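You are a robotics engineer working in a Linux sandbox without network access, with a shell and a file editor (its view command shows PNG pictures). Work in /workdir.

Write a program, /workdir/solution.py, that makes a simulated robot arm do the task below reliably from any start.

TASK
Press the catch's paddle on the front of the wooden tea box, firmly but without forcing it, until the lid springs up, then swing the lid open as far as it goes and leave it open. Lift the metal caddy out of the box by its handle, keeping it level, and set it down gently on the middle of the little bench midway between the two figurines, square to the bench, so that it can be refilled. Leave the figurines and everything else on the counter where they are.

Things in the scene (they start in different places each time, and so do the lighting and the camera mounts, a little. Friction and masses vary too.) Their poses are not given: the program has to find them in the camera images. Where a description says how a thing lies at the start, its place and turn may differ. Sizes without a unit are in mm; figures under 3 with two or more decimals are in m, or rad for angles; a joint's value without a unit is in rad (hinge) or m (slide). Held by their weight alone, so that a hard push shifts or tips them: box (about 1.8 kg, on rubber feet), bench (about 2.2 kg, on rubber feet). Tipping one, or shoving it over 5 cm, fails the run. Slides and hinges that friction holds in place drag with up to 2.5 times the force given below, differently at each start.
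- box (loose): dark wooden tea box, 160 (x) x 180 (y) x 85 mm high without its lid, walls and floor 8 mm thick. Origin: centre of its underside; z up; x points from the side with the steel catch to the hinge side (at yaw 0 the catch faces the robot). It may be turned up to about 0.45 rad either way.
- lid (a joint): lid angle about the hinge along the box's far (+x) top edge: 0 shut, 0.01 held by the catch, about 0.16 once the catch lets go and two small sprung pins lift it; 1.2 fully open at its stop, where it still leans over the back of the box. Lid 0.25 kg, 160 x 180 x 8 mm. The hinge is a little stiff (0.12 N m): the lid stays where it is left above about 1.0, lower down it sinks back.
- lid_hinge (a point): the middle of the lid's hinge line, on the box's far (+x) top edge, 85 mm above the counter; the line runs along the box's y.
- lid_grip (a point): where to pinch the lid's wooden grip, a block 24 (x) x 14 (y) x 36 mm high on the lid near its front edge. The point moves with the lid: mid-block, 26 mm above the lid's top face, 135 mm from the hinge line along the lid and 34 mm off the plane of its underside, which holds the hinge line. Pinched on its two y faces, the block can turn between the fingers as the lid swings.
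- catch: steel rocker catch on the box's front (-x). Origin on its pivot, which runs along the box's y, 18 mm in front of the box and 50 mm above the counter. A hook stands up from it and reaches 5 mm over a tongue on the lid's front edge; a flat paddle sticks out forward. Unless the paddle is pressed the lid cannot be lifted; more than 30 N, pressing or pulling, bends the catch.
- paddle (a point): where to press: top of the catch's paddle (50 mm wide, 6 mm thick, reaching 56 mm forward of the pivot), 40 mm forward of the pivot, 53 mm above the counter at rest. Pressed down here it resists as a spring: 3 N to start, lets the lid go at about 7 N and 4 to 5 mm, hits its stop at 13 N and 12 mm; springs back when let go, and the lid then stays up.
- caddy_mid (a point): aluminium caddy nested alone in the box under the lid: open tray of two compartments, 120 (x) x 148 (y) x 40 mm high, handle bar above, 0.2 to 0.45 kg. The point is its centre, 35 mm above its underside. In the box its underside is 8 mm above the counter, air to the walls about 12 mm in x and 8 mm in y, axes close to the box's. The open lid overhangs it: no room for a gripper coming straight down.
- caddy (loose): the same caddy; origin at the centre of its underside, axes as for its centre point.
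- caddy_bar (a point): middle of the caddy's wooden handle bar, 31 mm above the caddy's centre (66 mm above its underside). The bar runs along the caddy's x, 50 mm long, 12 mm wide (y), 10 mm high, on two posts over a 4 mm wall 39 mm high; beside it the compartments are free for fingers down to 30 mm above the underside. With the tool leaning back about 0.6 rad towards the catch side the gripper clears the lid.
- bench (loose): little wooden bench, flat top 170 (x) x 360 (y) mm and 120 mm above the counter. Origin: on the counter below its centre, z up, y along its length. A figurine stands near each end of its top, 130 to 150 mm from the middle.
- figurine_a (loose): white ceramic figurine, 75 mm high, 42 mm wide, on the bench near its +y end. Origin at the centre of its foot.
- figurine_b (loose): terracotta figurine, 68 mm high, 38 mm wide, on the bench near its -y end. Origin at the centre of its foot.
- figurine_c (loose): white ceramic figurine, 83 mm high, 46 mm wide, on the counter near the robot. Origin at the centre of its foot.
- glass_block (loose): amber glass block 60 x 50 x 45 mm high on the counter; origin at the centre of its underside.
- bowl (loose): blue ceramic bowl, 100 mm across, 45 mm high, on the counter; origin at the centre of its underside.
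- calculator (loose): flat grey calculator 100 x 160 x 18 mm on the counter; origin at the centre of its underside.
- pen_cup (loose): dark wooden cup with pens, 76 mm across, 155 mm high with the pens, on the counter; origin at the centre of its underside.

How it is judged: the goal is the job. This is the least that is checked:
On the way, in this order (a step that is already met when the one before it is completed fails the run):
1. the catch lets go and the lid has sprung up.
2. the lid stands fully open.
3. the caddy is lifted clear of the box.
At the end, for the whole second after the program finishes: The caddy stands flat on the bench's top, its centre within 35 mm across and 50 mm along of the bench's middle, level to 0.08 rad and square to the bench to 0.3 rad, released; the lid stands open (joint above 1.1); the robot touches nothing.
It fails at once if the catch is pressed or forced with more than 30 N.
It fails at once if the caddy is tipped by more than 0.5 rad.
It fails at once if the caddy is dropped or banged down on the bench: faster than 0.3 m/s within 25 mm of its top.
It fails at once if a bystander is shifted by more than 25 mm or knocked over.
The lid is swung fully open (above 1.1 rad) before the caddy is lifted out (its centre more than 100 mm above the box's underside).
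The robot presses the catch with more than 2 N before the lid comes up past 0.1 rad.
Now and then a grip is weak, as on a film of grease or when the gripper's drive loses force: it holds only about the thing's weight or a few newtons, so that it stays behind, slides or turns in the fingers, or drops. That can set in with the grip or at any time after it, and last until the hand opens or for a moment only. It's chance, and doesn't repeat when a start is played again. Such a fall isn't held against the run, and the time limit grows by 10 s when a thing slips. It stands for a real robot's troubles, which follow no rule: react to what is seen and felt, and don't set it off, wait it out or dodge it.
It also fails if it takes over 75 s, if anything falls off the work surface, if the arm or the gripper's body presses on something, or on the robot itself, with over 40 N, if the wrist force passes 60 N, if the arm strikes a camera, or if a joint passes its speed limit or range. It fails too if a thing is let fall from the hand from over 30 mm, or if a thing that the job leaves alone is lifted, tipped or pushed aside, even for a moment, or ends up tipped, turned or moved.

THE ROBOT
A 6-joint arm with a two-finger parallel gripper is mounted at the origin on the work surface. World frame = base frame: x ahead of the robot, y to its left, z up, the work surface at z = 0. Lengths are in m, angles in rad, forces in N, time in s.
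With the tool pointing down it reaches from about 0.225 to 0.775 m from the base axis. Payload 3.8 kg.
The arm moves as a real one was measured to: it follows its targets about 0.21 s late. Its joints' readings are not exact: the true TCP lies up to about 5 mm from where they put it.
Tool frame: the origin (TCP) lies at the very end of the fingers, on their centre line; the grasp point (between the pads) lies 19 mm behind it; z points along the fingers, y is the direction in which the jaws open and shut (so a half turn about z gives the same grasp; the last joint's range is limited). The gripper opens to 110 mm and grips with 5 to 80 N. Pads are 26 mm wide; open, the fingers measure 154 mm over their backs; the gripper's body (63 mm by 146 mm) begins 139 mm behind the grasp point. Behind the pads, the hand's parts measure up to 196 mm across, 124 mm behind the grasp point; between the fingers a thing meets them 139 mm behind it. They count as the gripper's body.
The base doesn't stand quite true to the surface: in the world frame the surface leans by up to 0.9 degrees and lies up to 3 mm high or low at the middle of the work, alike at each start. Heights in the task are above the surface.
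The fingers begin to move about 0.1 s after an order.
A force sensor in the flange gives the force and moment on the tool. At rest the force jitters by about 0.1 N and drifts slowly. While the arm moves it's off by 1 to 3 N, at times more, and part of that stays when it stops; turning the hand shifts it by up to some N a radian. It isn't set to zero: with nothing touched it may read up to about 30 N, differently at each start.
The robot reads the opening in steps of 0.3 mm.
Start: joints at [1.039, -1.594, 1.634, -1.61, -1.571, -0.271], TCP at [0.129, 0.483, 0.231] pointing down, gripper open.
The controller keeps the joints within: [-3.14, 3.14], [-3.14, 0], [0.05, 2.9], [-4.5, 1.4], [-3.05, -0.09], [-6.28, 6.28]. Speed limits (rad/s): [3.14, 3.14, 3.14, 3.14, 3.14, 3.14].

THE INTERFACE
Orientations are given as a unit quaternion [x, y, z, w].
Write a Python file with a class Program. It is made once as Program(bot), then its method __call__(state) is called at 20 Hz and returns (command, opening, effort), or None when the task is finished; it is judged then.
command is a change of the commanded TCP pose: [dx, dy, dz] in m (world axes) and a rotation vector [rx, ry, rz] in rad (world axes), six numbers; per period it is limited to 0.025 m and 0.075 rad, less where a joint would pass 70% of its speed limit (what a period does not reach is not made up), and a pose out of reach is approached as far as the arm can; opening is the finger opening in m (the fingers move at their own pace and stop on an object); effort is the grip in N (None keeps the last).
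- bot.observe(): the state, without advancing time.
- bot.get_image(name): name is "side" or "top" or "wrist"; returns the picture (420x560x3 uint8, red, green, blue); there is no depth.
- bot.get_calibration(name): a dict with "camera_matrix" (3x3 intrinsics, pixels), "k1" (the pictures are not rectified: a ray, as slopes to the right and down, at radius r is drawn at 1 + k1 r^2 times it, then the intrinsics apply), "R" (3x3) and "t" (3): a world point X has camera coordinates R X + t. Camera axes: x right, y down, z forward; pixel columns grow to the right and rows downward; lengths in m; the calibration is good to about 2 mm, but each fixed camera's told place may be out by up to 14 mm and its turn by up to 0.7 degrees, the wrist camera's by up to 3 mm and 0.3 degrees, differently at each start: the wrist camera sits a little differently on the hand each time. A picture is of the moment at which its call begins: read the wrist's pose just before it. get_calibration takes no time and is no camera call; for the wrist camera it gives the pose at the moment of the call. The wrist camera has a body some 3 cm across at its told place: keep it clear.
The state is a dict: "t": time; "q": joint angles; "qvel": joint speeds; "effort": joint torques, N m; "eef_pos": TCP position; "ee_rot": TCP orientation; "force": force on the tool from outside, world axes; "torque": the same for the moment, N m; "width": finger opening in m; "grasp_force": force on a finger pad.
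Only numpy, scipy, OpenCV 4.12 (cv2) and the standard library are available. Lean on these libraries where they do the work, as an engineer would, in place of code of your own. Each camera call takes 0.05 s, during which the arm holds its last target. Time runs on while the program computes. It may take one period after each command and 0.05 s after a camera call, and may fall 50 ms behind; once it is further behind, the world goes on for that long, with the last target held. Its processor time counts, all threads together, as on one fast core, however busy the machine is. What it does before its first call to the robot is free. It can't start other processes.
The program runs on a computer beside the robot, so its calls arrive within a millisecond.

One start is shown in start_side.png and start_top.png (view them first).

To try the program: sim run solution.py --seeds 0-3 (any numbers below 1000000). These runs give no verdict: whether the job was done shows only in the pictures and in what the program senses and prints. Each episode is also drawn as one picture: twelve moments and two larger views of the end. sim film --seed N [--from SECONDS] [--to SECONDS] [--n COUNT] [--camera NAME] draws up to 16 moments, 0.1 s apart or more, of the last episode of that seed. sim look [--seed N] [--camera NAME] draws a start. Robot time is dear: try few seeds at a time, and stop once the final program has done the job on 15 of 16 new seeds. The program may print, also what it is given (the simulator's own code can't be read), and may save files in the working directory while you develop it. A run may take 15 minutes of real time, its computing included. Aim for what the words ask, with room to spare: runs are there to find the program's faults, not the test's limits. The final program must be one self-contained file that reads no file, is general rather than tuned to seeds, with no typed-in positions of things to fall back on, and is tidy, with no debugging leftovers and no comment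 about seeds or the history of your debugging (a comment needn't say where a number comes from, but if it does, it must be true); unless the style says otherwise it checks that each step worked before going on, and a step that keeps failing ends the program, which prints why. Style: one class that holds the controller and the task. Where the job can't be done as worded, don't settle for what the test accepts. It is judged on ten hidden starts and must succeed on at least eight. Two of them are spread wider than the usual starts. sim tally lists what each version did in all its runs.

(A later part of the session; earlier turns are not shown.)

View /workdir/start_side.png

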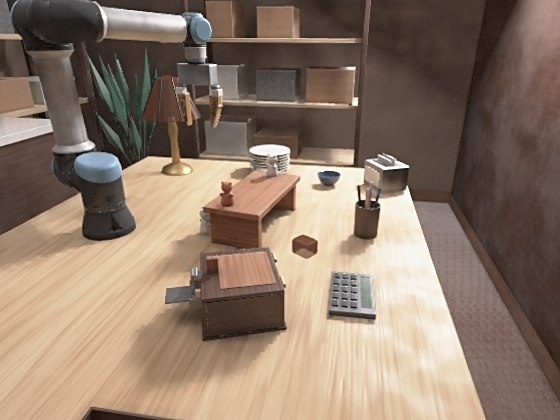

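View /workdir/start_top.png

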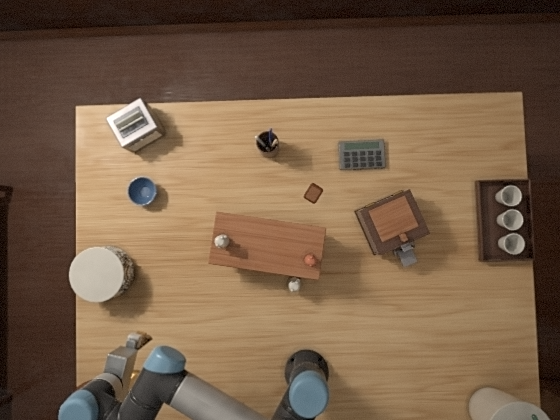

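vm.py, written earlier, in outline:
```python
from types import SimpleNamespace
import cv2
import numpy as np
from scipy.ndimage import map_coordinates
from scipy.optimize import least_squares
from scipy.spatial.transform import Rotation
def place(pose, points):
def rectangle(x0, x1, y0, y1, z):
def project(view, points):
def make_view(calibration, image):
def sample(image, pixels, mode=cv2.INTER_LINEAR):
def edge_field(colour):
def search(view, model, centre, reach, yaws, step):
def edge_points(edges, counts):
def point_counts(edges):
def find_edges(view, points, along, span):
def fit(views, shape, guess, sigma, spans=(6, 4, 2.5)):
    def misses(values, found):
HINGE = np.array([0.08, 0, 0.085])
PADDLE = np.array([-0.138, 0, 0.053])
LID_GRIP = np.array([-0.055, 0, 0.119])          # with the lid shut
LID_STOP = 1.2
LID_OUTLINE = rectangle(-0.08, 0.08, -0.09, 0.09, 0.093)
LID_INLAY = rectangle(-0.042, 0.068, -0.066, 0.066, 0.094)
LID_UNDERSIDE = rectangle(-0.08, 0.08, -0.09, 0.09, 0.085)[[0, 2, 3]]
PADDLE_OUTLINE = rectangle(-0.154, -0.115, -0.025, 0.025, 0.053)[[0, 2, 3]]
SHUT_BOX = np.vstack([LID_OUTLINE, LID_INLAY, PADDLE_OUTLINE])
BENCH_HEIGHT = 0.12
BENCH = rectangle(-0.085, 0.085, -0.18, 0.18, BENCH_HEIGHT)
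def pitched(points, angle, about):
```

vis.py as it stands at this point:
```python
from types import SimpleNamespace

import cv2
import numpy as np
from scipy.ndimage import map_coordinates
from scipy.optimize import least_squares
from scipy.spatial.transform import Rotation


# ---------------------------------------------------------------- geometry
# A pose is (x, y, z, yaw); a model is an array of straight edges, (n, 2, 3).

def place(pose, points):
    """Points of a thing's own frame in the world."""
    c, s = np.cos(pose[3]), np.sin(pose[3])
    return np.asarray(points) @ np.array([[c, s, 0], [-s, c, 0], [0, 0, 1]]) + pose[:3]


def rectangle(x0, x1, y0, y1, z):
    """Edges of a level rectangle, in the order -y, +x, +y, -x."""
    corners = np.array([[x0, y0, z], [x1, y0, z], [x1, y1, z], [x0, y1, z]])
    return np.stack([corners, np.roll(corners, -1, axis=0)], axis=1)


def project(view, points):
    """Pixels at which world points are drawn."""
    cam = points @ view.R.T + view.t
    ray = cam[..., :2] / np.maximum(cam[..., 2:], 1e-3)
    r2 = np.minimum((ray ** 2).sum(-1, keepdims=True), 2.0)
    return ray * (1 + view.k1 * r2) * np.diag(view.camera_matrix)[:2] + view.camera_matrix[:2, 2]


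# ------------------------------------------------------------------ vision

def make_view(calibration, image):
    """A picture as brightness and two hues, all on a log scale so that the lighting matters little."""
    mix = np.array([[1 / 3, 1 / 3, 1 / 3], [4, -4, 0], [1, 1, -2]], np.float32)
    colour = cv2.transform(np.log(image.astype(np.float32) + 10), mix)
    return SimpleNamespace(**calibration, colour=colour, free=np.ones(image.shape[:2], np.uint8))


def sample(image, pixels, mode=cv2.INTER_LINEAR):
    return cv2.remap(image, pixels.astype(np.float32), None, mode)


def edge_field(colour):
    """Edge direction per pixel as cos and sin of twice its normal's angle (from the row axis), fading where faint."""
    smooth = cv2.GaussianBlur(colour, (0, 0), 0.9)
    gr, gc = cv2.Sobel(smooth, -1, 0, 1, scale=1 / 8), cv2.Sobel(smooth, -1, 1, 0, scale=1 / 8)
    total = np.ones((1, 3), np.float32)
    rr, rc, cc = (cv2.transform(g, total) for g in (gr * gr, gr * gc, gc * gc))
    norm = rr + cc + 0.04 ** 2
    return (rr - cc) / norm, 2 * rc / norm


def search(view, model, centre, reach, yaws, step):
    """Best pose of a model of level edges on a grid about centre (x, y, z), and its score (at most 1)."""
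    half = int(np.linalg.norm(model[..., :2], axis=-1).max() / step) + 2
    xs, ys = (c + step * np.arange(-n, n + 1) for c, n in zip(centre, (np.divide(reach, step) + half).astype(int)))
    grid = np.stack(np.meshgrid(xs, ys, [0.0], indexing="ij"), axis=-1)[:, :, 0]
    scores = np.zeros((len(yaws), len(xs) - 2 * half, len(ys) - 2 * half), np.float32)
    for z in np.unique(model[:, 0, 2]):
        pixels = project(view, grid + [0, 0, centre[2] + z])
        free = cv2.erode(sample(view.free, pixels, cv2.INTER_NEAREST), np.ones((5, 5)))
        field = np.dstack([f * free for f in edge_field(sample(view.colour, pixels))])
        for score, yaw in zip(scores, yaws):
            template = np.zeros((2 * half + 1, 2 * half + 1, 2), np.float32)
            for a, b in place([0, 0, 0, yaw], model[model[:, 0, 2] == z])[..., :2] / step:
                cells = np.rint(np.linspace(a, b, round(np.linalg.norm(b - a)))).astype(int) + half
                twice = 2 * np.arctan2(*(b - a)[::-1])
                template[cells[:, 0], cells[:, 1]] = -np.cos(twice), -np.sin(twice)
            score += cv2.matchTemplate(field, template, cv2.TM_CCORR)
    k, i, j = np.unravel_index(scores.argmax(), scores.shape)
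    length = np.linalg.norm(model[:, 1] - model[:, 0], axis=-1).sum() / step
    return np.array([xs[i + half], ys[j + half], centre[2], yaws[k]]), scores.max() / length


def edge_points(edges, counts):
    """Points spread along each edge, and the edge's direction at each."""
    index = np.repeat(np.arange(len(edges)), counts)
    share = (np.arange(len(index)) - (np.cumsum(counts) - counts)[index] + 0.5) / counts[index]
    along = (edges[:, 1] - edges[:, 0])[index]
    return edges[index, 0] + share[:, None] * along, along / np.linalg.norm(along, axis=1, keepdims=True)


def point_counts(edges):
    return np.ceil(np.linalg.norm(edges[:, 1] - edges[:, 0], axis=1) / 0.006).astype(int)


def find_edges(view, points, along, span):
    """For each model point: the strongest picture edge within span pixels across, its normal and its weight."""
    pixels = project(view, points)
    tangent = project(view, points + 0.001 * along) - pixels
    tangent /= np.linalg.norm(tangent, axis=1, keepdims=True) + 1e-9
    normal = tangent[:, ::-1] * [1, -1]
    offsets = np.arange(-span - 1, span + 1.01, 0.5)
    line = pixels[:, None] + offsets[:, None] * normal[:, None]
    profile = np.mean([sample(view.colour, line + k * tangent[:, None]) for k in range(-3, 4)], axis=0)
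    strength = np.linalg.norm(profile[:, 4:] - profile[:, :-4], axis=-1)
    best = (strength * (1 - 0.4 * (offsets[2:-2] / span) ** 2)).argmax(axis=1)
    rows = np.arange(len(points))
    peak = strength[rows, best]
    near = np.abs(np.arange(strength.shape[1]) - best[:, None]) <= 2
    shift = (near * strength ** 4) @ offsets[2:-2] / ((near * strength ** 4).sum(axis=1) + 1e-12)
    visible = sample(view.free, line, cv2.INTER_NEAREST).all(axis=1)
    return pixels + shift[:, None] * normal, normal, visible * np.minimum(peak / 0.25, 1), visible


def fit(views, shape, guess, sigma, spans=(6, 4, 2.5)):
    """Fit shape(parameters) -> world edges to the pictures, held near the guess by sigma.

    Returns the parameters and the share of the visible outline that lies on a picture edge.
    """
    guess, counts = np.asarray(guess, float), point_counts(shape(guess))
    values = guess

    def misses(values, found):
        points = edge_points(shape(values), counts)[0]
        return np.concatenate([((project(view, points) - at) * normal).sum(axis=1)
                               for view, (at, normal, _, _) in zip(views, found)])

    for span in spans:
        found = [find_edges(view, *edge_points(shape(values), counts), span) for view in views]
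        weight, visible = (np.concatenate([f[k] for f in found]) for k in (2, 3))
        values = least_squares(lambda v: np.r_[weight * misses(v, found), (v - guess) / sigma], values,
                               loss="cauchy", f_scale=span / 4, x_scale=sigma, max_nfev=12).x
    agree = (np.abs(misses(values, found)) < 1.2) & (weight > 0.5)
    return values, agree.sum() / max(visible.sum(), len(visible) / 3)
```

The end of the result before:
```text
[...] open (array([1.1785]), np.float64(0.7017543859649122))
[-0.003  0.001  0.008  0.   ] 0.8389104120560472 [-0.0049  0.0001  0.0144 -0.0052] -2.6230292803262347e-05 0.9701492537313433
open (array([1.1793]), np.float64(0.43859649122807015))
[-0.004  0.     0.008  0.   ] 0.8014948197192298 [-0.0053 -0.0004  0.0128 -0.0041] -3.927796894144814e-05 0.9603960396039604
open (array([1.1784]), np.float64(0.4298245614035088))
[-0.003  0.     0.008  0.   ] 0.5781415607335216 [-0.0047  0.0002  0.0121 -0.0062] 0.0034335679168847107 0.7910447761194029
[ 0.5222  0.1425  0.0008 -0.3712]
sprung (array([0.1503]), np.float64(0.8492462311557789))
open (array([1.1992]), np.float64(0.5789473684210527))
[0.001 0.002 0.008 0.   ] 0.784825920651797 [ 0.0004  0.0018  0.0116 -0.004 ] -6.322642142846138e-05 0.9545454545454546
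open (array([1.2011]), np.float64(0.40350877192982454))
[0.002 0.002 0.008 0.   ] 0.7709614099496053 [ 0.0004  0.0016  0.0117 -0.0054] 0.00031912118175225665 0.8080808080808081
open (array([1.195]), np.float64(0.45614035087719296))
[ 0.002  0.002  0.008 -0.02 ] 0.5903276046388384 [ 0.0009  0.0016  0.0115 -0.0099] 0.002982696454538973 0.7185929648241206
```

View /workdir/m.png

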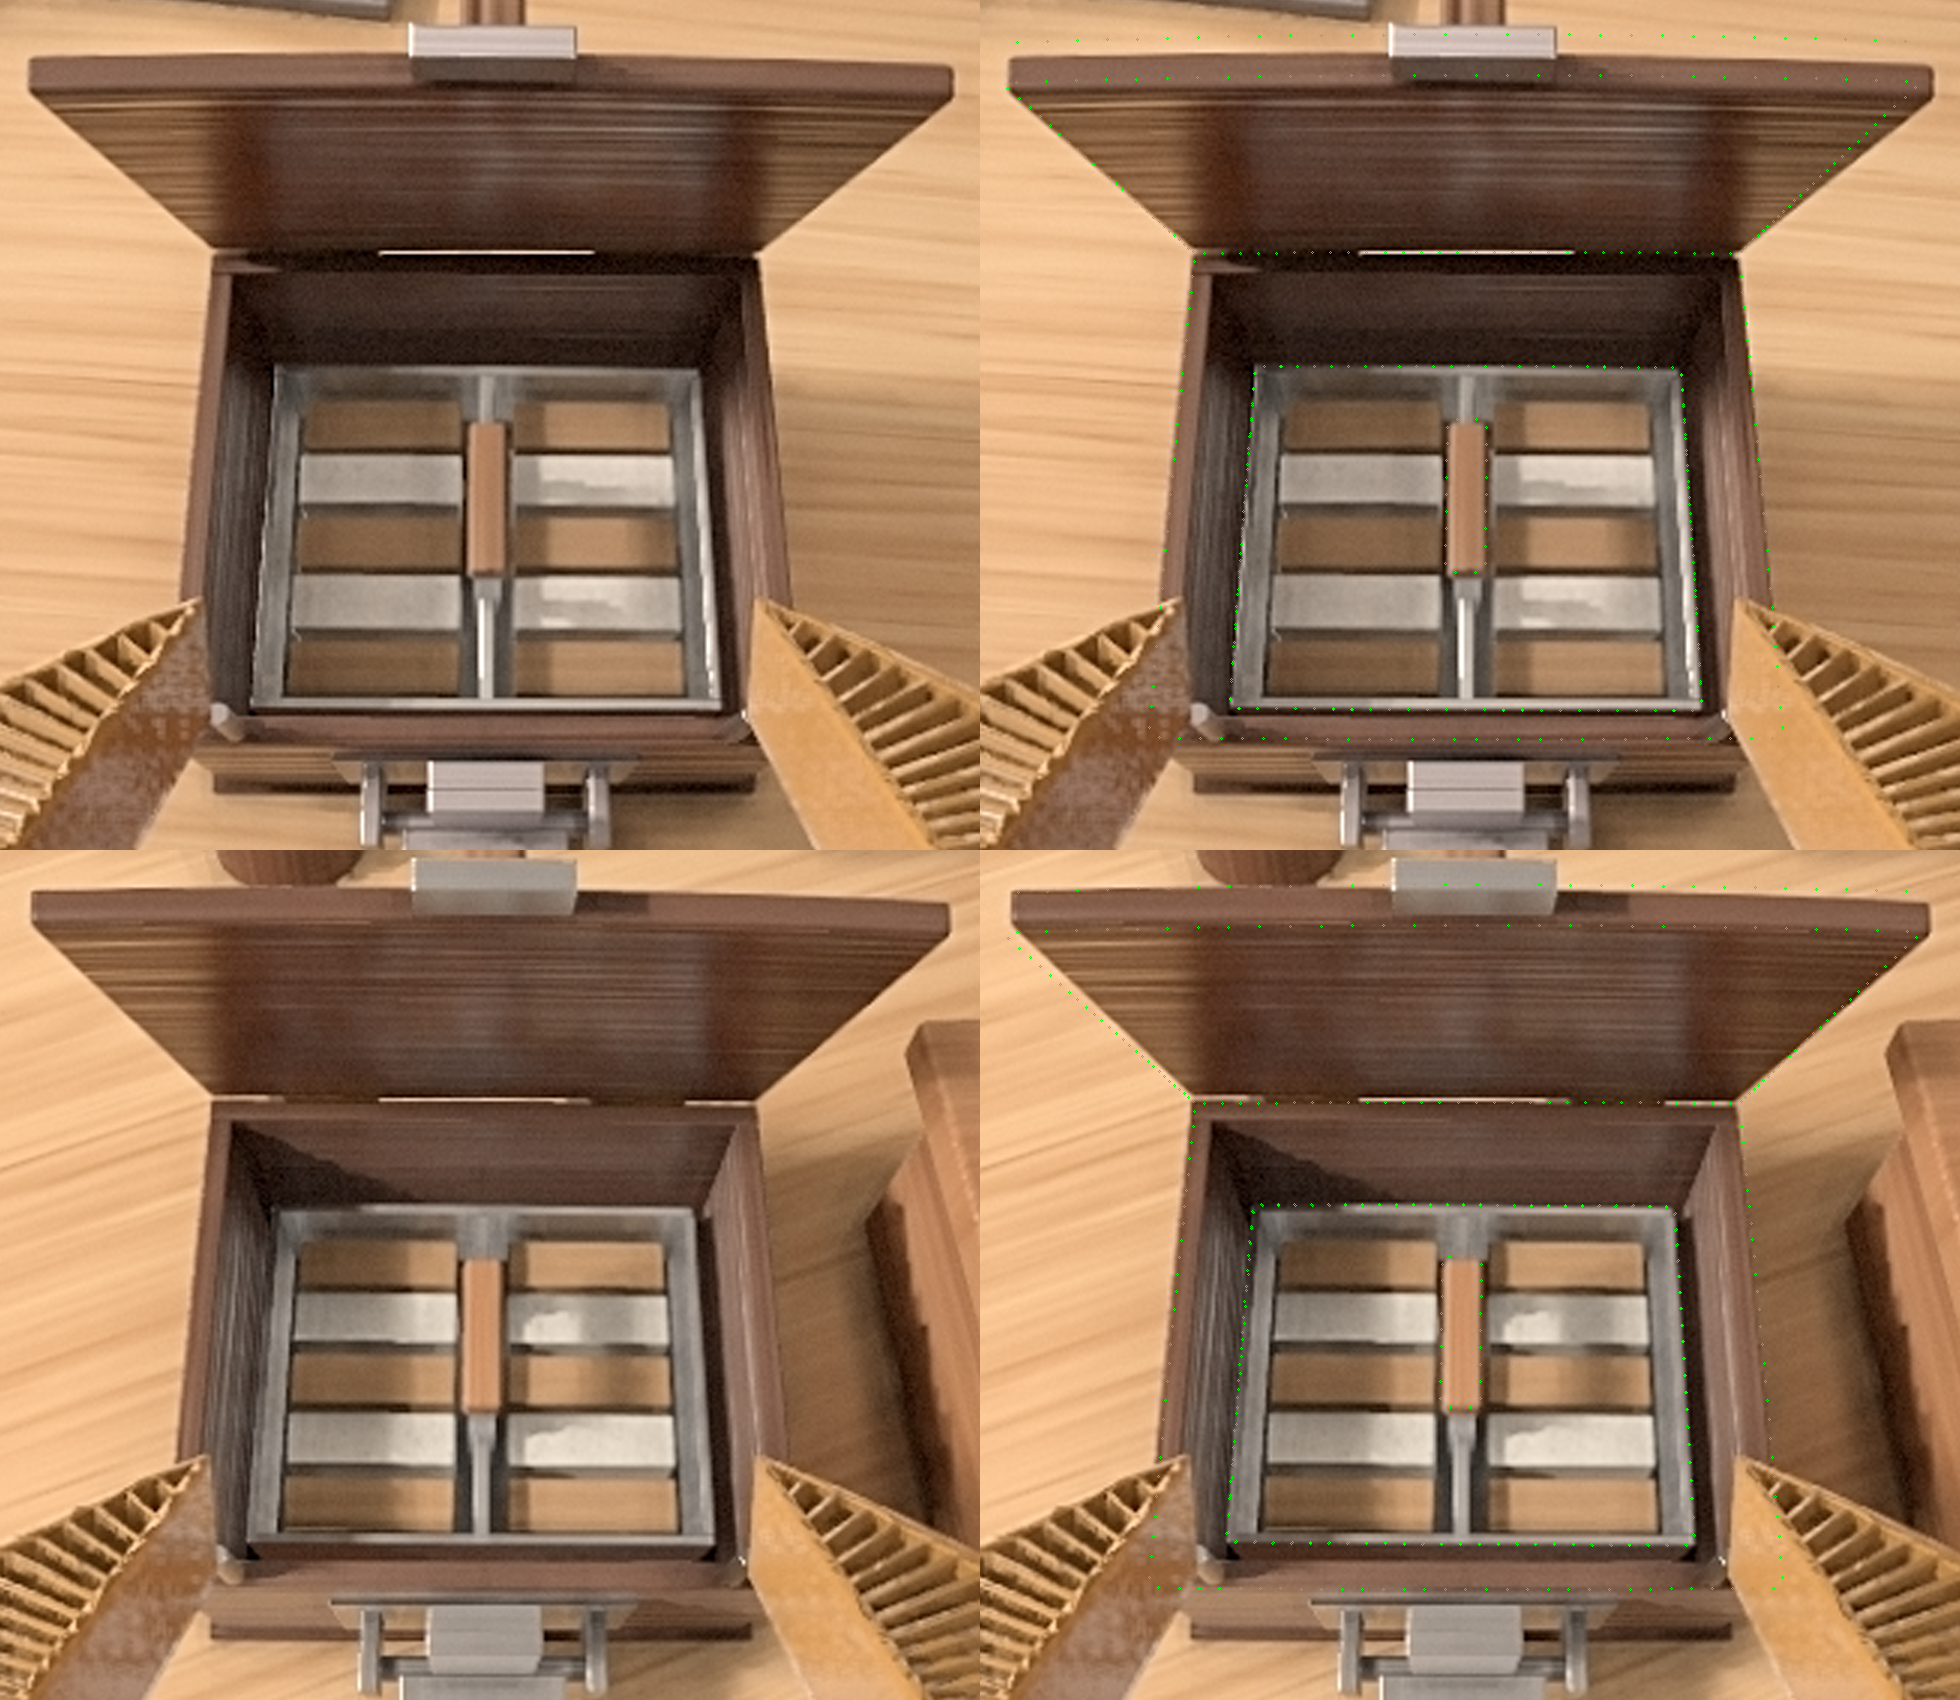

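```bash
cd /workdir; cat > t3.py <<'E'
from vm import *
import pickle,glob
out=[]
for f in sorted(glob.glob('data/p2_*')):
    box,bench,s,log=pickle.load(open(f,'rb'))
    V=[make_view(x[1],x[2]) for x in s];row=[]
    for i,y in ((2,.072),(6,.072),(7,.072),(7,-.072),(10,0),(10,-.072)):
        c=np.rint(project(V[i],place(box,[-.076,y,.095]))).astype(int);k=8
        im=cv2.resize(s[i][2][...,::-1],None,fx=k,fy=k,interpolation=cv2.INTER_CUBIC)
        if i!=10:
          for z in (.085,.11):
            u=project(V[i],place(box,[-.076,y,z]));cv2.circle(im,np.rint(u*k+k/2).astype(int),3,(0,255,0))
        row.append(cv2.getRectSubPix(im,(320,400),(float(c[0]*k),float(c[1]*k))))
    out.append(np.hstack(row))
cv2.imwrite('m.png',np.vstack(out))
E
python3 t3.py
```

View /workdir/m.png

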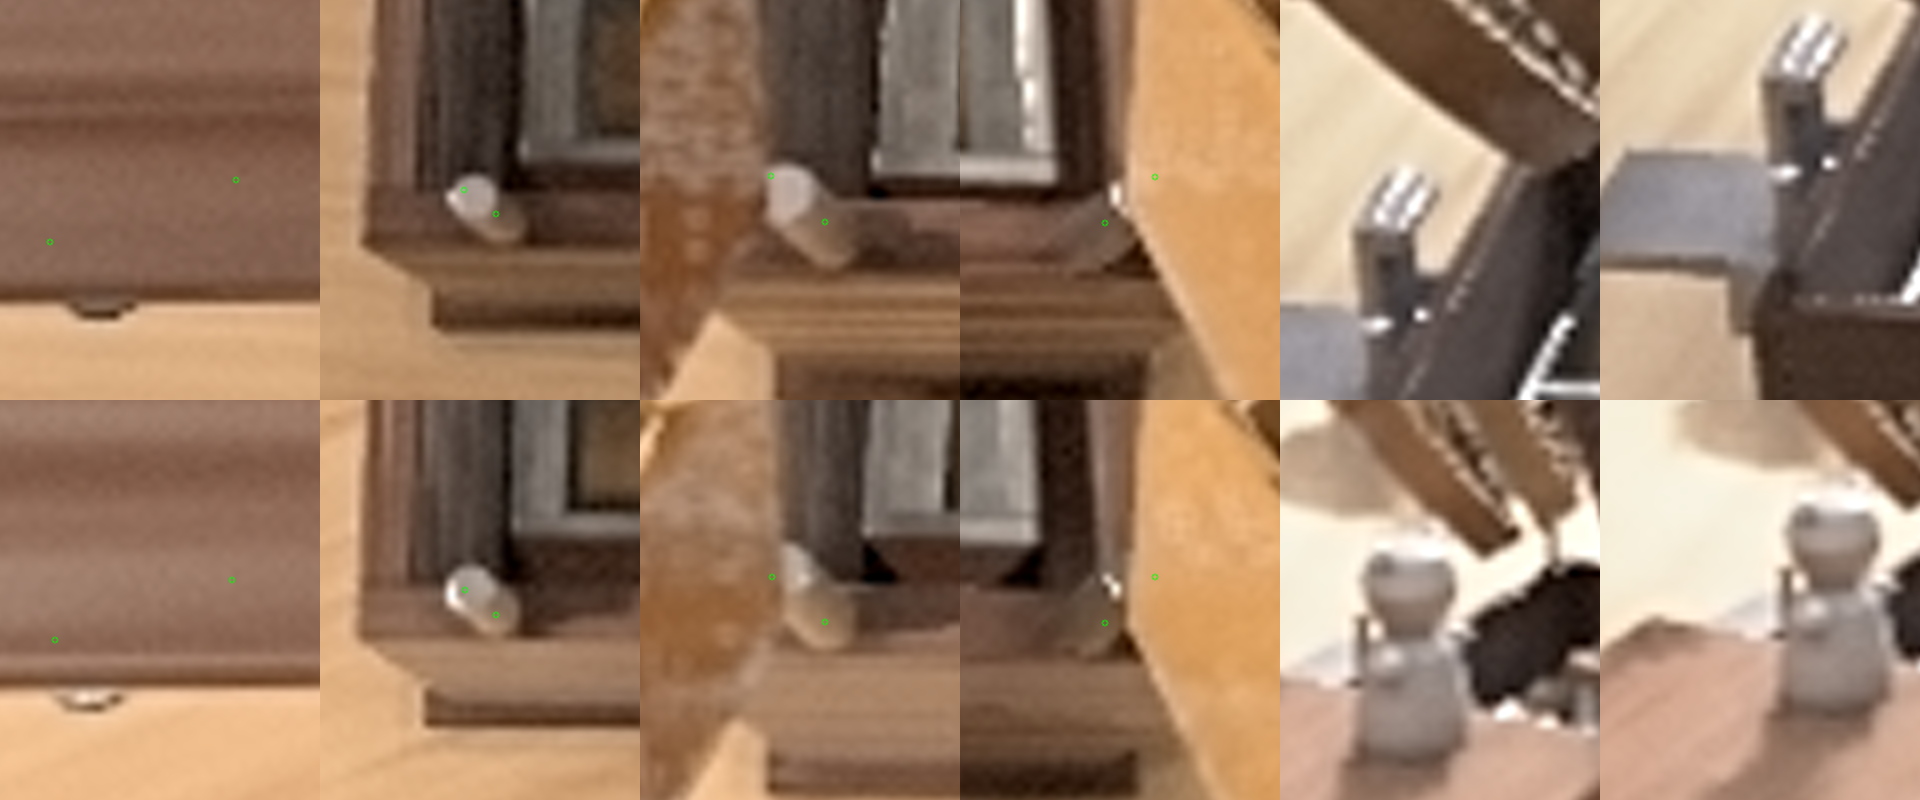

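```bash
cd /workdir; cat > solution.py <<'E'
"""Unlatch and open the tea box, lift the caddy out and stand it on the middle of the bench.

Things are found by matching their straight edges to the pictures: roughly with the top camera,
then closely with the wrist camera. Contacts are made slowly and ended by the force sensor.

A pose is (x, y, z, yaw, pitch, roll). The hand's pose is that of the TCP, with all angles zero when
the fingers point down, the jaws move along y and the camera is on the +x side.
A model is an array of straight edges, shape (n, 2, 3).
"""
from types import SimpleNamespace

import cv2
import numpy as np
from scipy.ndimage import uniform_filter1d
from scipy.optimize import least_squares
from scipy.spatial.transform import Rotation

PERIOD = 0.05
HAND_TO_TOOL = Rotation.from_euler("y", np.pi)


# ---------------------------------------------------------------- geometry

def turn(pose):
    return Rotation.from_euler("ZYX", pose[3:])


def place(pose, points):
    """Points of the pose's own frame in the world."""
    return np.asarray(points) @ turn(pose).as_matrix().T + pose[:3]


def compose(base, local):
    """World pose of a pose given in the frame of base."""
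    return np.r_[place(base, local[:3]), (turn(base) * turn(local)).as_euler("ZYX")]


def relative(base, pose):
    """A world pose in the frame of base."""
    back = turn(base).inv()
    return np.r_[back.apply(np.subtract(pose[:3], base[:3])), (back * turn(pose)).as_euler("ZYX")]


def at(base, x, y, z, lean=0.0):
    """Pose at a point of base, square to it but leaning back by lean."""
    return compose(base, [x, y, z, 0, -lean, 0])


def upright(values):
    """Pose from (x, y, z, yaw)."""
    return np.r_[values[:4], 0, 0]


def rectangle(x0, x1, y0, y1, z):
    """Edges of a level rectangle, in the order -y, +x, +y, -x."""
    corners = np.array([[x0, y0, z], [x1, y0, z], [x1, y1, z], [x0, y1, z]])
    return np.stack([corners, np.roll(corners, -1, axis=0)], axis=1)


# ------------------------------------------------- things, in their own frames

HINGE = np.array([0.08, 0, 0.085])
PADDLE = np.array([-0.138, 0, 0.053])
LID_GRIP = np.array([-0.055, 0, 0.119])  # with the lid shut
LID_STOP = 1.2
LID_TOP = np.vstack([rectangle(-0.08, 0.08, -0.09, 0.09, 0.093),       # outline
                     rectangle(-0.042, 0.068, -0.066, 0.066, 0.094)])  # inlay
BOX_RIM = rectangle(-0.08, 0.08, -0.09, 0.09, 0.085)[[0, 2, 3]]  # also the shut lid's underside
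PADDLE_OUTLINE = rectangle(-0.154, -0.115, -0.025, 0.025, 0.053)[[0, 2, 3]]
SHUT_BOX = np.vstack([LID_TOP, PADDLE_OUTLINE])
BOX_FLOOR = 0.008
BENCH_TOP = 0.12
BENCH = rectangle(-0.085, 0.085, -0.18, 0.18, BENCH_TOP)
BAR_HEIGHT = 0.066
CADDY = np.vstack([rectangle(-0.06, 0.06, -0.074, 0.074, 0.04),        # rim
                   rectangle(-0.025, 0.025, -0.006, 0.006, 0.071)])    # handle bar

# Outline of one finger and its carriage in the hand's frame; y counts outward from the pad.
FINGER = np.array([[x, y, z] for x in (-0.016, 0.016)
                   for y, z in ((-0.002, -0.003), (0.005, -0.003), (0.034, 0.065), (0.046, 0.115),
                                (0.046, 0.17), (-0.002, 0.17))])

# The caddy's underside on its way out, as (x, z) in the box: it must pass between the sprung pins
# on the front rim (110 mm high) and the overhanging lid.
LIFT_CHECK = (-0.004, 0.05)
LIFT_NARROWS = [(-0.005, 0.085), (-0.009, 0.111), (-0.016, 0.121), (-0.035, 0.15)]
LIFT_CLEAR = (-0.06, 0.21)
CARRY_HEIGHT = 0.265  # above the open lid and the figurines

LID_LEAN = 0.2
CADDY_LEAN = 0.6
WIDE, AJAR = 0.11, 0.045  # finger openings
LID_EFFORT, CADDY_EFFORT = 10.0, 50.0
TRIES = 4


def swung(points, angle):
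    """Points of the shut lid with the lid at an angle."""
    return place(np.r_[HINGE, 0, angle, 0], points - HINGE)


def box_model(angle, top_seen):
    """Edges of the box that show with the lid at an angle, seen from above or below the lid's plane."""
    lid = LID_TOP if top_seen else np.vstack([BOX_RIM, LID_TOP[[3]]])
    return np.vstack([swung(lid, angle), PADDLE_OUTLINE] + ([] if top_seen else [BOX_RIM]))


# ------------------------------------------------------------------ vision

def make_view(calibration, image):
    """A picture as brightness and two hues, on a log scale so that the lighting matters little."""
    mix = np.array([[1 / 3, 1 / 3, 1 / 3], [4, -4, 0], [1, 1, -2]], np.float32)
    colour = cv2.transform(np.log(image.astype(np.float32) + 10), mix)
    return SimpleNamespace(**calibration, colour=colour, free=np.ones(image.shape[:2], np.uint8))


def mask_fingers(view, hand, width):
    for side in (1, -1):
        outline = project(view, place(hand, (FINGER + [0, width / 2, 0]) * [1, side, 1]))
        cv2.fillConvexPoly(view.free, cv2.convexHull(outline.astype(np.int32)), 0)


def project(view, points):
    """Pixels at which world points are drawn."""
    cam = points @ view.R.T + view.t
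    ray = cam[..., :2] / np.maximum(cam[..., 2:], 1e-3)
    r2 = np.minimum((ray ** 2).sum(-1, keepdims=True), 2.0)
    return ray * (1 + view.k1 * r2) * np.diag(view.camera_matrix)[:2] + view.camera_matrix[:2, 2]


def sample(image, pixels, mode=cv2.INTER_LINEAR):
    return cv2.remap(image, pixels.astype(np.float32), None, mode)


def edge_field(colour):
    """Cos and sin of twice the gradient's angle from the row axis, fading to zero on faint edges."""
    smooth = cv2.GaussianBlur(colour, (0, 0), 0.9)
    gr, gc = cv2.Sobel(smooth, -1, 0, 1, scale=1 / 8), cv2.Sobel(smooth, -1, 1, 0, scale=1 / 8)
    rr, rc, cc = (cv2.transform(g, np.ones((1, 3), np.float32)) for g in (gr * gr, gr * gc, gc * gc))
    norm = rr + cc + 0.04 ** 2
    return np.dstack([(rr - cc) / norm, 2 * rc / norm])


def search(view, model, base, reach, yaws, step):
    """Slide and turn a model of level edges over the x-y plane of base; best pose and its score (0 to 1)."""
    half = int(np.linalg.norm(model[..., :2], axis=-1).max() / step) + 2
    xs, ys = (step * np.arange(-n, n + 1) for n in (np.divide(reach, step) + half).astype(int))
    grid = np.stack(np.meshgrid(xs, ys, [0.0], indexing="ij"), axis=-1)[:, :, 0]
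    scores = np.zeros((len(yaws), len(xs) - 2 * half, len(ys) - 2 * half), np.float32)
    for z in np.unique(model[:, 0, 2]):
        pixels = project(view, place(base, grid + [0, 0, z]))
        free = cv2.erode(sample(view.free, pixels, cv2.INTER_NEAREST), np.ones((3, 3)))
        field = edge_field(sample(view.colour, pixels)) * free[..., None]
        for score, yaw in zip(scores, yaws):
            template = np.zeros((2 * half + 1, 2 * half + 1, 2), np.float32)
            for a, b in place(upright([0, 0, 0, yaw]), model[model[:, 0, 2] == z])[..., :2] / step:
                cells = np.rint(np.linspace(a, b, round(np.linalg.norm(b - a)))).astype(int) + half
                twice = 2 * np.arctan2(*(b - a)[::-1])
                template[cells[:, 0], cells[:, 1]] = -np.cos(twice), -np.sin(twice)
            score += cv2.matchTemplate(field, template, cv2.TM_CCORR)
    k, i, j = np.unravel_index(scores.argmax(), scores.shape)
    length = np.linalg.norm(model[:, 1] - model[:, 0], axis=-1).sum() / step
    return compose(base, upright([xs[i + half], ys[j + half], 0, yaws[k]])), scores.max() / length


def point_counts(edges):
    return np.ceil(np.linalg.norm(edges[:, 1] - edges[:, 0], axis=1) / 0.006).astype(int)


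def edge_points(edges, counts):
    """Points spread along the edges, and the edge's direction at each."""
    index = np.repeat(np.arange(len(edges)), counts)
    share = (np.arange(len(index)) - (np.cumsum(counts) - counts)[index] + 0.5) / counts[index]
    along = (edges[:, 1] - edges[:, 0])[index]
    return edges[index, 0] + share[:, None] * along, along / np.linalg.norm(along, axis=1, keepdims=True)


def find_edges(view, points, along, span):
    """Per model point: the strongest picture edge within span pixels, its normal, a weight, and if in sight."""
    pixels = project(view, points)
    tangent = project(view, points + 0.001 * along) - pixels
    tangent /= np.linalg.norm(tangent, axis=1, keepdims=True) + 1e-9
    normal = tangent[:, ::-1] * [1, -1]
    offsets = np.arange(-span - 1, span + 1.01, 0.5)
    line = pixels[:, None] + offsets[:, None] * normal[:, None]
    profile = np.mean([sample(view.colour, line + k * tangent[:, None]) for k in range(-3, 4)], axis=0)
    strength = np.linalg.norm(profile[:, 4:] - profile[:, :-4], axis=-1)
    best = (strength * (1 - 0.4 * (offsets[2:-2] / span) ** 2)).argmax(axis=1)
    crest = (np.abs(np.arange(strength.shape[1]) - best[:, None]) <= 2) * strength ** 4
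    shift = crest @ offsets[2:-2] / (crest.sum(axis=1) + 1e-12)
    visible = sample(view.free, line, cv2.INTER_NEAREST).all(axis=1)
    weight = visible * np.minimum(strength[np.arange(len(best)), best] / 0.25, 1)
    return pixels + shift[:, None] * normal, normal, weight, visible


def fit(view, shape, guess, sigma, spans=(6, 4, 2.5)):
    """Fit shape(values) -> world edges to a picture, with the values held near the guess by sigma.

    Returns the values and the share of the edges in sight that lie on an edge of the picture.
    """
    values, counts = guess, point_counts(shape(guess))

    def misses(values):
        return ((project(view, edge_points(shape(values), counts)[0]) - found) * normal).sum(axis=1)

    for span in spans:
        found, normal, weight, visible = find_edges(view, *edge_points(shape(values), counts), span)
        values = least_squares(lambda v: np.r_[weight * misses(v), (v - guess) / sigma], values,
                               loss="cauchy", f_scale=span / 4, x_scale=sigma, max_nfev=10).x
    agree = (np.abs(misses(values)) < 1.3) & (weight > 0.5)
    return values, agree.sum() / max(visible.sum(), len(visible) / 3)


def find_standing(view, model, rough, reach):
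    """Pose of a thing that stands near a rough pose, and how well it fits."""
    pose, _ = search(view, model, rough, (reach, reach), np.arange(-0.1, 0.11, 0.025), 0.002)
    values, quality = fit(view, lambda v: place(upright(v), model), pose[:4], [0.01, 0.01, 0.005, 0.05])
    return upright(values), quality


def find_lid(view, box):
    """The box's pose and its lid's angle, and how well they fit."""
    eye = relative(box, np.r_[-view.R.T @ view.t, 0, 0, 0])[:3] - HINGE
    edge_on = np.arctan2(eye[2], -eye[0]) - 0.03

    def support(angle):
        edges = place(box, box_model(angle, angle < edge_on))
        _, _, weight, visible = find_edges(view, *edge_points(edges, point_counts(edges)), 2.5)
        return (weight ** 2).sum() / (visible.sum() + 1)

    def refine(angle):
        return fit(view, lambda v: place(upright(v), box_model(v[4], angle < edge_on)), np.r_[box[:4], angle],
                   [0.002, 0.002, 0.001, 0.01, 0.05], spans=(5, 2.5))

    angles = np.arange(0, LID_STOP + 0.03, 0.02)
    supports = np.array([support(angle) for angle in angles])
    fits = []
    for _ in range(3):
        angle = angles[supports.argmax()]
        supports[np.abs(angles - angle) < 0.07] = 0
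        fits.append(refine(angle))
    values, quality = max(fits, key=lambda f: f[1])
    return upright(values), values[4], quality


def find_caddy(view, bases, reach, yaws, tilt):
    """Best pose of the caddy near any of the base poses, free to tilt by about tilt, and how well it fits."""
    matches = sorted((search(view, CADDY, base, (reach, reach), yaws, max(0.0015, reach / 40)) for base in bases),
                     key=lambda match: -match[1])
    sigma = [0.005, 0.005, 0.001 + tilt / 10, 0.05, tilt, tilt]
    return max((fit(view, lambda v: place(v, CADDY), pose, sigma, spans=(4, 3, 2)) for pose, _ in matches[:4]),
               key=lambda f: f[1])


# ----------------------------------------------------------------- program

class Program:
    """The task is a generator that yields one command per period; RuntimeError in it ends the program."""

    def __init__(self, bot):
        self.bot = bot
        self.state = None
        self.target = None  # commanded pose of the hand
        self.opening, self.effort = WIDE, 20.0
        self.box = self.bench = None
        self.steps = self.task()

    def __call__(self, state):
        self.state = state
        if self.target is None:
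            self.target = self.hand()
        try:
            return next(self.steps), self.opening, self.effort
        except StopIteration:
            self.say("done")
        except RuntimeError as reason:
            self.say(f"giving up: {reason}")
        return None

    def say(self, text):
        print(f"[{self.state['t']:5.1f} s] {text}")

    # ------------------------------------------------------------- sensing

    def hand(self):
        rotation = Rotation.from_quat(self.state["ee_rot"]) * HAND_TO_TOOL.inv()
        return np.r_[self.state["eef_pos"], rotation.as_euler("ZYX")]

    def look(self, camera="wrist"):
        self.state = self.bot.observe()
        view = make_view(self.bot.get_calibration(camera), self.bot.get_image(camera))
        if camera == "wrist":
            mask_fingers(view, self.hand(), self.state["width"])
        return view

    def empty_handed(self):
        return self.state["width"] < 0.007

    # -------------------------------------------------------------- motion

    def step(self, pose):
        """The command that takes the target to pose."""
        command = np.r_[pose[:3] - self.target[:3], (turn(pose) * turn(self.target).inv()).as_rotvec()]
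        self.target = np.array(pose)
        return command

    def wait(self, seconds):
        for _ in range(round(seconds / PERIOD)):
            yield np.zeros(6)

    def tare(self):
        """Mean force over a moment at rest."""
        readings = []
        for command in self.wait(0.2):
            yield command
            readings.append(self.state["force"])
        return np.mean(readings, axis=0)

    def lag(self):
        """How far the hand is from its target; 1 rad counts as 0.2 m."""
        error = relative(self.target, self.hand())
        return np.linalg.norm(error[:3]) + 0.2 * np.linalg.norm(error[3:])

    def path(self, poses, speed):
        """One pose per period through the given ones, with rounded corners and ramped speed."""
        knots = np.array([self.target, *poses])
        legs = np.diff(knots, axis=0)
        spans = np.maximum(np.linalg.norm(legs[:, :3], axis=1) / speed, np.linalg.norm(legs[:, 3:], axis=1) / 1.0)
        times = np.r_[0, np.cumsum(spans + 1e-6)]
        ramp = 7 if speed > 0.15 else 3
        ticks = np.arange(-(ramp // 2), times[-1] / PERIOD + ramp // 2 + 1) * PERIOD
        line = np.column_stack([np.interp(ticks, times, column) for column in knots.T])
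        return uniform_filter1d(line, ramp, axis=0, mode="nearest")[1:]

    def move(self, *poses, speed=0.3, limit=18.0, holding=False, settle=True):
        """Move through poses. Stops and returns False if the force changes by limit or a held thing is lost."""
        rest = self.state["force"]

        def upset():
            return np.linalg.norm(self.state["force"] - rest) > limit or (holding and self.empty_handed())

        for _ in range(3):
            route = self.path(poses, speed)
            for k in range(len(route) + (16 if settle else 0)):
                if upset():
                    yield from self.halt()
                    return False
                if k >= len(route) and self.lag() < 0.0006:
                    return True
                yield self.step(route[min(k, len(route) - 1)])
            if not settle or self.lag() < 0.003:
                return True
            self.target, poses = self.hand(), poses[-1:]  # the controller dropped part of the motion
        raise RuntimeError(f"the arm cannot reach {np.round(poses[-1], 3)}")

    def travel(self, *poses, **options):
        """Move where nothing should be in the way."""
        if not (yield from self.move(*poses, **options)):
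            raise RuntimeError("the hand ran into something")

    def halt(self):
        """Pull the target, which runs ahead, back to where the hand is."""
        here = self.hand()
        while not np.allclose(here, self.target):
            gap = here - self.target
            yield self.step(self.target + gap / max(1, np.linalg.norm(gap[:3]) / 0.02, np.linalg.norm(gap[3:]) / 0.06))
        yield from self.wait(0.2)

    def feel_down(self, force, speed, depth):
        """Creep down until pushed back with force; False if that does not happen within depth."""
        rest = yield from self.tare()
        for _ in range(round(depth / speed / PERIOD)):
            if self.state["force"][2] - rest[2] > force:
                return True
            yield self.step(self.target - [0, 0, speed * PERIOD, 0, 0, 0])
        return False

    def pinch(self, effort, width):
        """Close the fingers; True if they press on something about width wide."""
        self.opening, self.effort = 0.0, effort
        yield from self.wait(0.5)
        return abs(self.state["width"] - width) < 0.005 and self.state["grasp_force"] > effort / 2

    def release(self):
        self.opening = AJAR
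        yield from self.wait(0.4)

    # ---------------------------------------------------------------- task

    def task(self):
        yield from self.survey()
        yield from self.open_lid()
        yield from self.move_caddy()
        if self.state["t"] < 66:
            yield from self.open_lid()  # looks once more, and acts only if the lid has been disturbed

    def survey(self):
        """Find the bench and the box from above, then take a close look at each."""
        view = self.look("top")
        counter, reach, yaws = upright([0.55, 0, 0, 0]), (0.3, 0.6), np.arange(-0.9, 0.91, 0.04)
        bench, _ = search(view, BENCH, counter, reach, yaws, 0.004)
        box, _ = search(view, SHUT_BOX, counter, reach, yaws, 0.004)
        yield from self.travel(self.target + [0.04, -0.01, 0.07, 0, 0, 0], settle=False)
        self.bench = yield from self.inspect("bench", BENCH, bench, [-0.095, 0, 0.31, 0.2])
        self.box = yield from self.inspect("box", SHUT_BOX, box, [-0.08, 0, 0.25, 0.1])

    def inspect(self, name, model, rough, viewpoint):
        for attempt in range(TRIES):
            yield from self.travel(at(rough, *np.add(viewpoint, attempt * np.array([-0.01, 0, 0.02, 0.08]))))
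            pose, quality = find_standing(self.look(), model, rough, 0.05 + 0.02 * attempt)
            self.say(f"{name} at {np.round(pose[:4], 3)}, fit {quality:.2f}")
            if quality > 0.55 and abs(pose[2]) < 0.025:
                return pose
        raise RuntimeError(f"cannot make out the {name}")

    # ----------------------------------------------------------------- lid

    def view_box(self):
        """Look into the box from its front; updates its pose and returns the lid's angle and the picture."""
        self.opening = WIDE
        local = relative(self.box, self.target)
        detour = [] if local[0] < -0.05 and abs(local[1]) < 0.05 else [
            np.r_[self.target[:2], max(self.target[2], 0.29), self.target[3:]], at(self.box, -0.07, 0, 0.29, 0.4)]
        for attempt in range(TRIES):
            yield from self.travel(*detour, at(self.box, -0.09 - 0.01 * attempt, 0, 0.205 + 0.02 * attempt, 0.55))
            detour = []
            view = self.look()
            box, angle, quality = find_lid(view, self.box)
            self.say(f"lid at {angle:.2f} rad, fit {quality:.2f}")
            if quality > 0.5:
                self.box = box
                return angle, view
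        raise RuntimeError("cannot make out the lid")

    def open_lid(self):
        """Press and swing, looking after each, until the lid stands at its stop."""
        presses = swings = 0
        while True:
            angle, _ = yield from self.view_box()
            if angle > LID_STOP - (0.04 if swings < 2 else 0.07):
                return
            if angle < 0.08:
                if presses == TRIES:
                    raise RuntimeError("the catch does not let the lid go")
                yield from self.press_catch(7.5 + 1.5 * presses)
                presses += 1
            else:
                if swings == TRIES:
                    raise RuntimeError("the lid does not stay open")
                yield from self.swing_lid(angle)
                swings += 1

    def press_catch(self, force):
        """Press the paddle with the shut fingertips. The arm's lag adds about 2.5 N to force."""
        self.opening, self.effort = 0.0, 20.0
        above = at(self.box, *PADDLE + [0, 0, 0.06])
        yield from self.travel(above, settle=False)
        yield from self.travel(at(self.box, *PADDLE + [0, 0, 0.012]), speed=0.12)
        if not (yield from self.feel_down(force, 0.014, 0.032)):
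            self.say("the paddle was not felt")
        yield from self.wait(0.5)
        yield from self.travel(at(self.box, *PADDLE + [0, 0, 0.1], 0.15), limit=25.0, settle=False)

    def lid_grip(self, angle, above=0.0):
        """Hand pose with the fingertips just past the lid's grip point, so that they clear the lid."""
        return at(self.box, *swung(LID_GRIP, angle) + [0.002, 0, above - 0.009], LID_LEAN)

    def swing_lid(self, start):
        """Pinch the lid's grip and lead it round the hinge to its stop."""
        self.opening = AJAR
        over = self.lid_grip(start, 0.06)
        yield from self.travel(np.r_[self.target[:2], max(self.target[2], over[2]), self.target[3:]], over, settle=False)
        if (yield from self.move(self.lid_grip(start), speed=0.1, limit=8.0)):
            rest = yield from self.tare()
            if not ((yield from self.pinch(LID_EFFORT, 0.014)) and (yield from self.lead_lid(start, rest))):
                self.say("lost the lid's grip")
            yield from self.release()
        yield from self.travel(self.target + [0, 0, 0.04, 0, 0, 0], limit=25.0, settle=False)

    def lead_lid(self, start, rest):
        """Follow the arc, giving way to forces across it, and creep the last bit until the stop is felt."""
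        near = max(start, LID_STOP - 0.03)
        share = np.linspace(0, 1, round((0.5 + 2.3 * (near - start)) / PERIOD))
        sweep = start + (near - start) * share ** 2 * (3 - 2 * share)
        creep = np.r_[[near] * 4, np.arange(near, LID_STOP + 0.06, 0.05 * PERIOD)]
        give, drag = np.zeros(2), []
        for k, angle in enumerate(np.r_[sweep, creep]):
            if self.empty_handed():
                return False
            arm = swung(LID_GRIP, angle) - HINGE
            radial = turn(self.box).apply(arm / np.linalg.norm(arm))
            across = np.array([radial, turn(self.box).apply([0, 1, 0])])
            force = self.state["force"] - rest
            if np.linalg.norm(force) > 18:
                break
            if k >= len(sweep):
                drag.append(force @ np.cross(*across))
                if len(drag) > 8 and np.mean(drag[-2:]) > np.median(drag) + 1.8:
                    break
            load = across @ force
            give = np.clip(give + 1.5e-5 * (load - np.clip(load, -1.5, 1.5)), -0.006, 0.006)
            yield self.step(self.lid_grip(angle) + np.r_[give @ across, 0, 0, 0])
        yield self.step(self.hand())
        return True

    # --------------------------------------------------------------- caddy

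    def move_caddy(self):
        """Pick and place, looking for the caddy afresh each time, until it stands on the bench's middle."""
        goal = at(self.bench, 0, 0, BENCH_TOP)
        caddy = yield from self.locate_caddy(at(self.box, 0, 0, BOX_FLOOR))
        for _ in range(TRIES):
            last_known = yield from self.transfer(caddy, goal)
            caddy = yield from self.locate_caddy(last_known)
            error = relative(goal, caddy)
            if np.abs(error[:3]).max() < 0.018 and np.abs(error[3:]).max() < 0.12:
                self.say(f"caddy stands {1000 * np.hypot(*error[:2]):.0f} mm from the bench's middle")
                return
        raise RuntimeError("the caddy keeps failing to arrive on the bench")

    def at_box(self, pose):
        return np.abs(relative(self.box, pose)[:2] - [-0.02, 0]).max() < 0.11

    def locate_caddy(self, expected):
        """Find the caddy: first standing about where expected, then fallen anywhere around there."""
        self.opening = WIDE
        if self.at_box(expected):
            angle, view = yield from self.view_box()
            if angle < LID_STOP - 0.07:
                yield from self.open_lid()
                view = self.look()
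        else:
            yield from self.travel(at(upright(np.r_[expected[:2], BENCH_TOP, expected[3]]), -0.075, 0, 0.16, 0.4))
            view = self.look()
        caddy, quality = find_caddy(view, [expected], 0.02, np.arange(-0.12, 0.13, 0.03), 0.003)
        if quality < 0.65:
            caddy, quality = yield from self.hunt_caddy(view, expected)
        self.say(f"caddy at {np.round(caddy, 3)}, fit {quality:.2f}")
        return caddy

    def hunt_caddy(self, view, expected):
        raise RuntimeError("cannot find the caddy")

    def transfer(self, caddy, goal):
        """One try at taking the caddy to goal. Ends with the hand open and clear; returns where the caddy should be."""
        in_box = self.at_box(caddy)
        lean = CADDY_LEAN if in_box else 0.3
        grip = compose(at(caddy, 0, 0, BAR_HEIGHT, lean), [0, 0, -0.019, 0, 0, 0])
        held = relative(grip, caddy)
        self.opening = AJAR
        yield from self.travel(at(grip, 0, 0, 0.08), settle=False)
        arrived = False
        if (yield from self.move(grip, speed=0.1, limit=10.0)) and (yield from self.pinch(CADDY_EFFORT, 0.012)):
            if (yield from self.lift(caddy, held, in_box)):
                arrived = yield from self.deliver(held, goal)
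        last_known = goal if arrived else compose(self.hand(), held)
        if not arrived:
            self.say("the caddy did not come along")
            if not self.empty_handed():
                yield from self.move(self.target, limit=25.0)
        yield from self.release()
        yield from self.travel(at(self.target, 0, 0, 0.07), limit=25.0, settle=False)
        return last_known

    @staticmethod
    def carrying(held, caddy):
        """Hand pose that puts the held caddy at the given pose."""
        return compose(caddy, relative(held, np.zeros(6)))

    def see_held(self, held):
        """The caddy's pose in the hand as the wrist camera sees it; held if it cannot be made out."""
        view, hand = self.look(), self.hand()
        caddy, quality = find_caddy(view, [compose(hand, held)], 0.006, [0.0], 0.02)
        self.say(f"held {np.round(relative(compose(hand, held), caddy), 3)}, fit {quality:.2f}")
        return relative(hand, caddy) if quality > 0.6 else held

    def lift(self, caddy, held, in_box):
        """Raise the caddy, level, to the carrying height; False if it does not come along."""
        def route(base, points):
            return [self.carrying(held, at(base, x, 0, z)) for x, z in points]

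        if in_box:
            off_floor = self.target + [0, 0, 0.008, 0, 0, 0]
            if not (yield from self.move(off_floor, *route(self.box, [(-0.003, 0.03), LIFT_CHECK]),
                                         speed=0.06, holding=True)):
                return False
            self.see_held(held)
            if not (yield from self.move(*route(self.box, LIFT_NARROWS), speed=0.07, limit=12.0, holding=True, settle=False)):
                return False
            way_up = route(self.box, [LIFT_CLEAR, (LIFT_CLEAR[0], CARRY_HEIGHT)])
        else:
            way_up = route(upright(np.r_[caddy[:2], 0, caddy[3]]), [(0, caddy[2] + 0.03), (0, CARRY_HEIGHT)])
        return (yield from self.move(*way_up, speed=0.2, holding=True, settle=False))

    def deliver(self, held, goal):
        """Carry the caddy over the goal and set it down; False if it is lost on the way."""
        def over(height):
            return self.carrying(held, at(goal, 0, 0, height))

        if not (yield from self.move(over(CARRY_HEIGHT - BENCH_TOP), over(0.035), speed=0.25, holding=True)):
            return False
        held = self.see_held(held)
        if not (yield from self.move(over(0.007), speed=0.05, limit=6.0, holding=True)):
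            return not self.empty_handed()
        if not (yield from self.feel_down(2.5, 0.006, 0.02)):
            return False
        yield from self.halt()
        return True
E
cat > dev.py <<'E'
import sys
src=open('solution.py').read()
extra=open(sys.argv[1]).read() if len(sys.argv)>1 else ''
open('devrun.py','w').write(src+'''
import pickle,inspect
_P=Program
class Program(_P):
    def __init__(s,bot):
        super().__init__(bot); s.shots=[]; s.log=[]
    def look(s,camera="wrist"):
        b=s.bot
        class B:
            observe=b.observe; get_calibration=b.get_calibration
            def get_image(n):
                c=b.get_calibration(n); im=b.get_image(n); s.shots.append((n,c,im,s.state,s.box,s.bench,inspect.currentframe().f_back.f_back.f_back.f_code.co_name)); return im
        s.bot=B
        try: return super().look(camera)
        finally: s.bot=b
    def __call__(s,st):
        r=super().__call__(st)
        g=s.steps;tag=[]
        while g is not None and g.gi_frame is not None: tag.append(g.gi_code.co_name); g=g.gi_yieldfrom
        s.log.append((st,s.target.copy(),'/'.join(tag[1:])))
        if r is None or len(s.log)%100==0 or getattr(s,'dump',0):
            if r is None: s.look('top');s.look('side')
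            s.dump=0
            k='%d_%d'%(abs(s.log[0][0]['force'][0])*10,abs(s.log[0][0]['force'][1])*10)
            if len(s.log)==100: print('id',k)
            pickle.dump((s.box,s.bench,s.shots,s.log),open('/workdir/data/r_%s.pkl'%k,'wb'))
        return r
'''+extra)
E
python3 dev.py; sim run devrun.py --seeds 0-2
```

```text
seed 0: ran (40.98 s, 0.93 s of it while the program computed)
  peaks (forces smoothed over 0.04 s; joint_speed as a share of its limit): {'wrist_N': 15.44, 'joint_speed': 0.41}
  printed:
    [  4.4 s] bench at [ 0.495 -0.113  0.     0.137], fit 0.88
    id 84_162
    [  6.8 s] box at [ 0.438  0.29   0.005 -0.436], fit 0.91
    [  8.1 s] lid at -0.00 rad, fit 0.96
    [ 13.7 s] lid at 0.16 rad, fit 0.92
    [ 23.3 s] lid at -0.03 rad, fit 0.79
    [ 28.8 s] lid at -0.01 rad, fit 0.71
    [ 34.1 s] lid at 0.00 rad, fit 0.78
    [ 39.5 s] lid at 0.00 rad, fit 0.82
    [ 39.5 s] giving up: the catch does not let the lid go
seed 1: ran (44.78 s, 1.02 s of it while the program computed)
  peaks (forces smoothed over 0.04 s; joint_speed as a share of its limit): {'wrist_N': 11.28, 'joint_speed': 0.33}
  printed:
    [  3.6 s] bench at [ 0.575  0.324  0.004 -0.054], fit 0.89
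    id 24_154
    [  6.7 s] box at [ 0.579 -0.317 -0.004  0.404], fit 0.88
    [  8.0 s] lid at 0.04 rad, fit 0.90
    [ 13.7 s] lid at 0.17 rad, fit 0.95
    [ 23.5 s] lid at 1.20 rad, fit 0.71
    [ 24.1 s] lid at 1.20 rad, fit 0.72
    [ 24.1 s] caddy at [ 0.574 -0.315  0.007  0.39  -0.024  0.007], fit 0.82
    [ 28.3 s] held [-0.     0.003 -0.     0.003  0.01   0.013], fit 1.00
    [ 35.2 s] held [ 0.     0.003 -0.002 -0.003  0.002  0.004], fit 1.00
    [ 40.0 s] caddy at [ 0.575  0.325  0.127 -0.055 -0.012  0.007], fit 0.92
    [ 40.0 s] caddy stands 2 mm from the bench's middle
    [ 43.3 s] lid at 1.20 rad, fit 0.73
    [ 43.3 s] done
seed 2: ran (51.07 s, 0.87 s of it while the program computed)
  peaks (forces smoothed over 0.04 s; joint_speed as a share of its limit): {'wrist_N': 15.19, 'joint_speed': 0.38}
  printed:
    [  4.4 s] bench at [ 0.431 -0.168 -0.001 -0.27 ], fit 0.97
    id 6_59
    [  6.4 s] box at [ 0.522  0.143  0.001 -0.373], fit 0.90
    [  7.7 s] lid at -0.02 rad, fit 0.92
    [ 13.2 s] lid at 0.12 rad, fit 0.89
    [ 22.2 s] lid at -0.05 rad, fit 0.74
    [ 27.5 s] lid at 1.21 rad, fit 0.74
    [ 28.1 s] lid at -0.04 rad, fit 0.71
    [ 28.7 s] lid at -0.05 rad, fit 0.76
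    [ 33.8 s] lid at -0.04 rad, fit 0.77
    [ 39.0 s] lid at -0.04 rad, fit 0.75
    [ 44.2 s] lid at -0.04 rad, fit 0.77
    [ 49.6 s] lid at -0.04 rad, fit 0.79
    [ 49.6 s] giving up: the catch does not let the lid go
seed 0 drawn, picture: /workdir/pics/film_15_0.png
seed 1 drawn, picture: /workdir/pics/film_15_1.png
seed 2 drawn, picture: /workdir/pics/film_15_2.png
3 run
```

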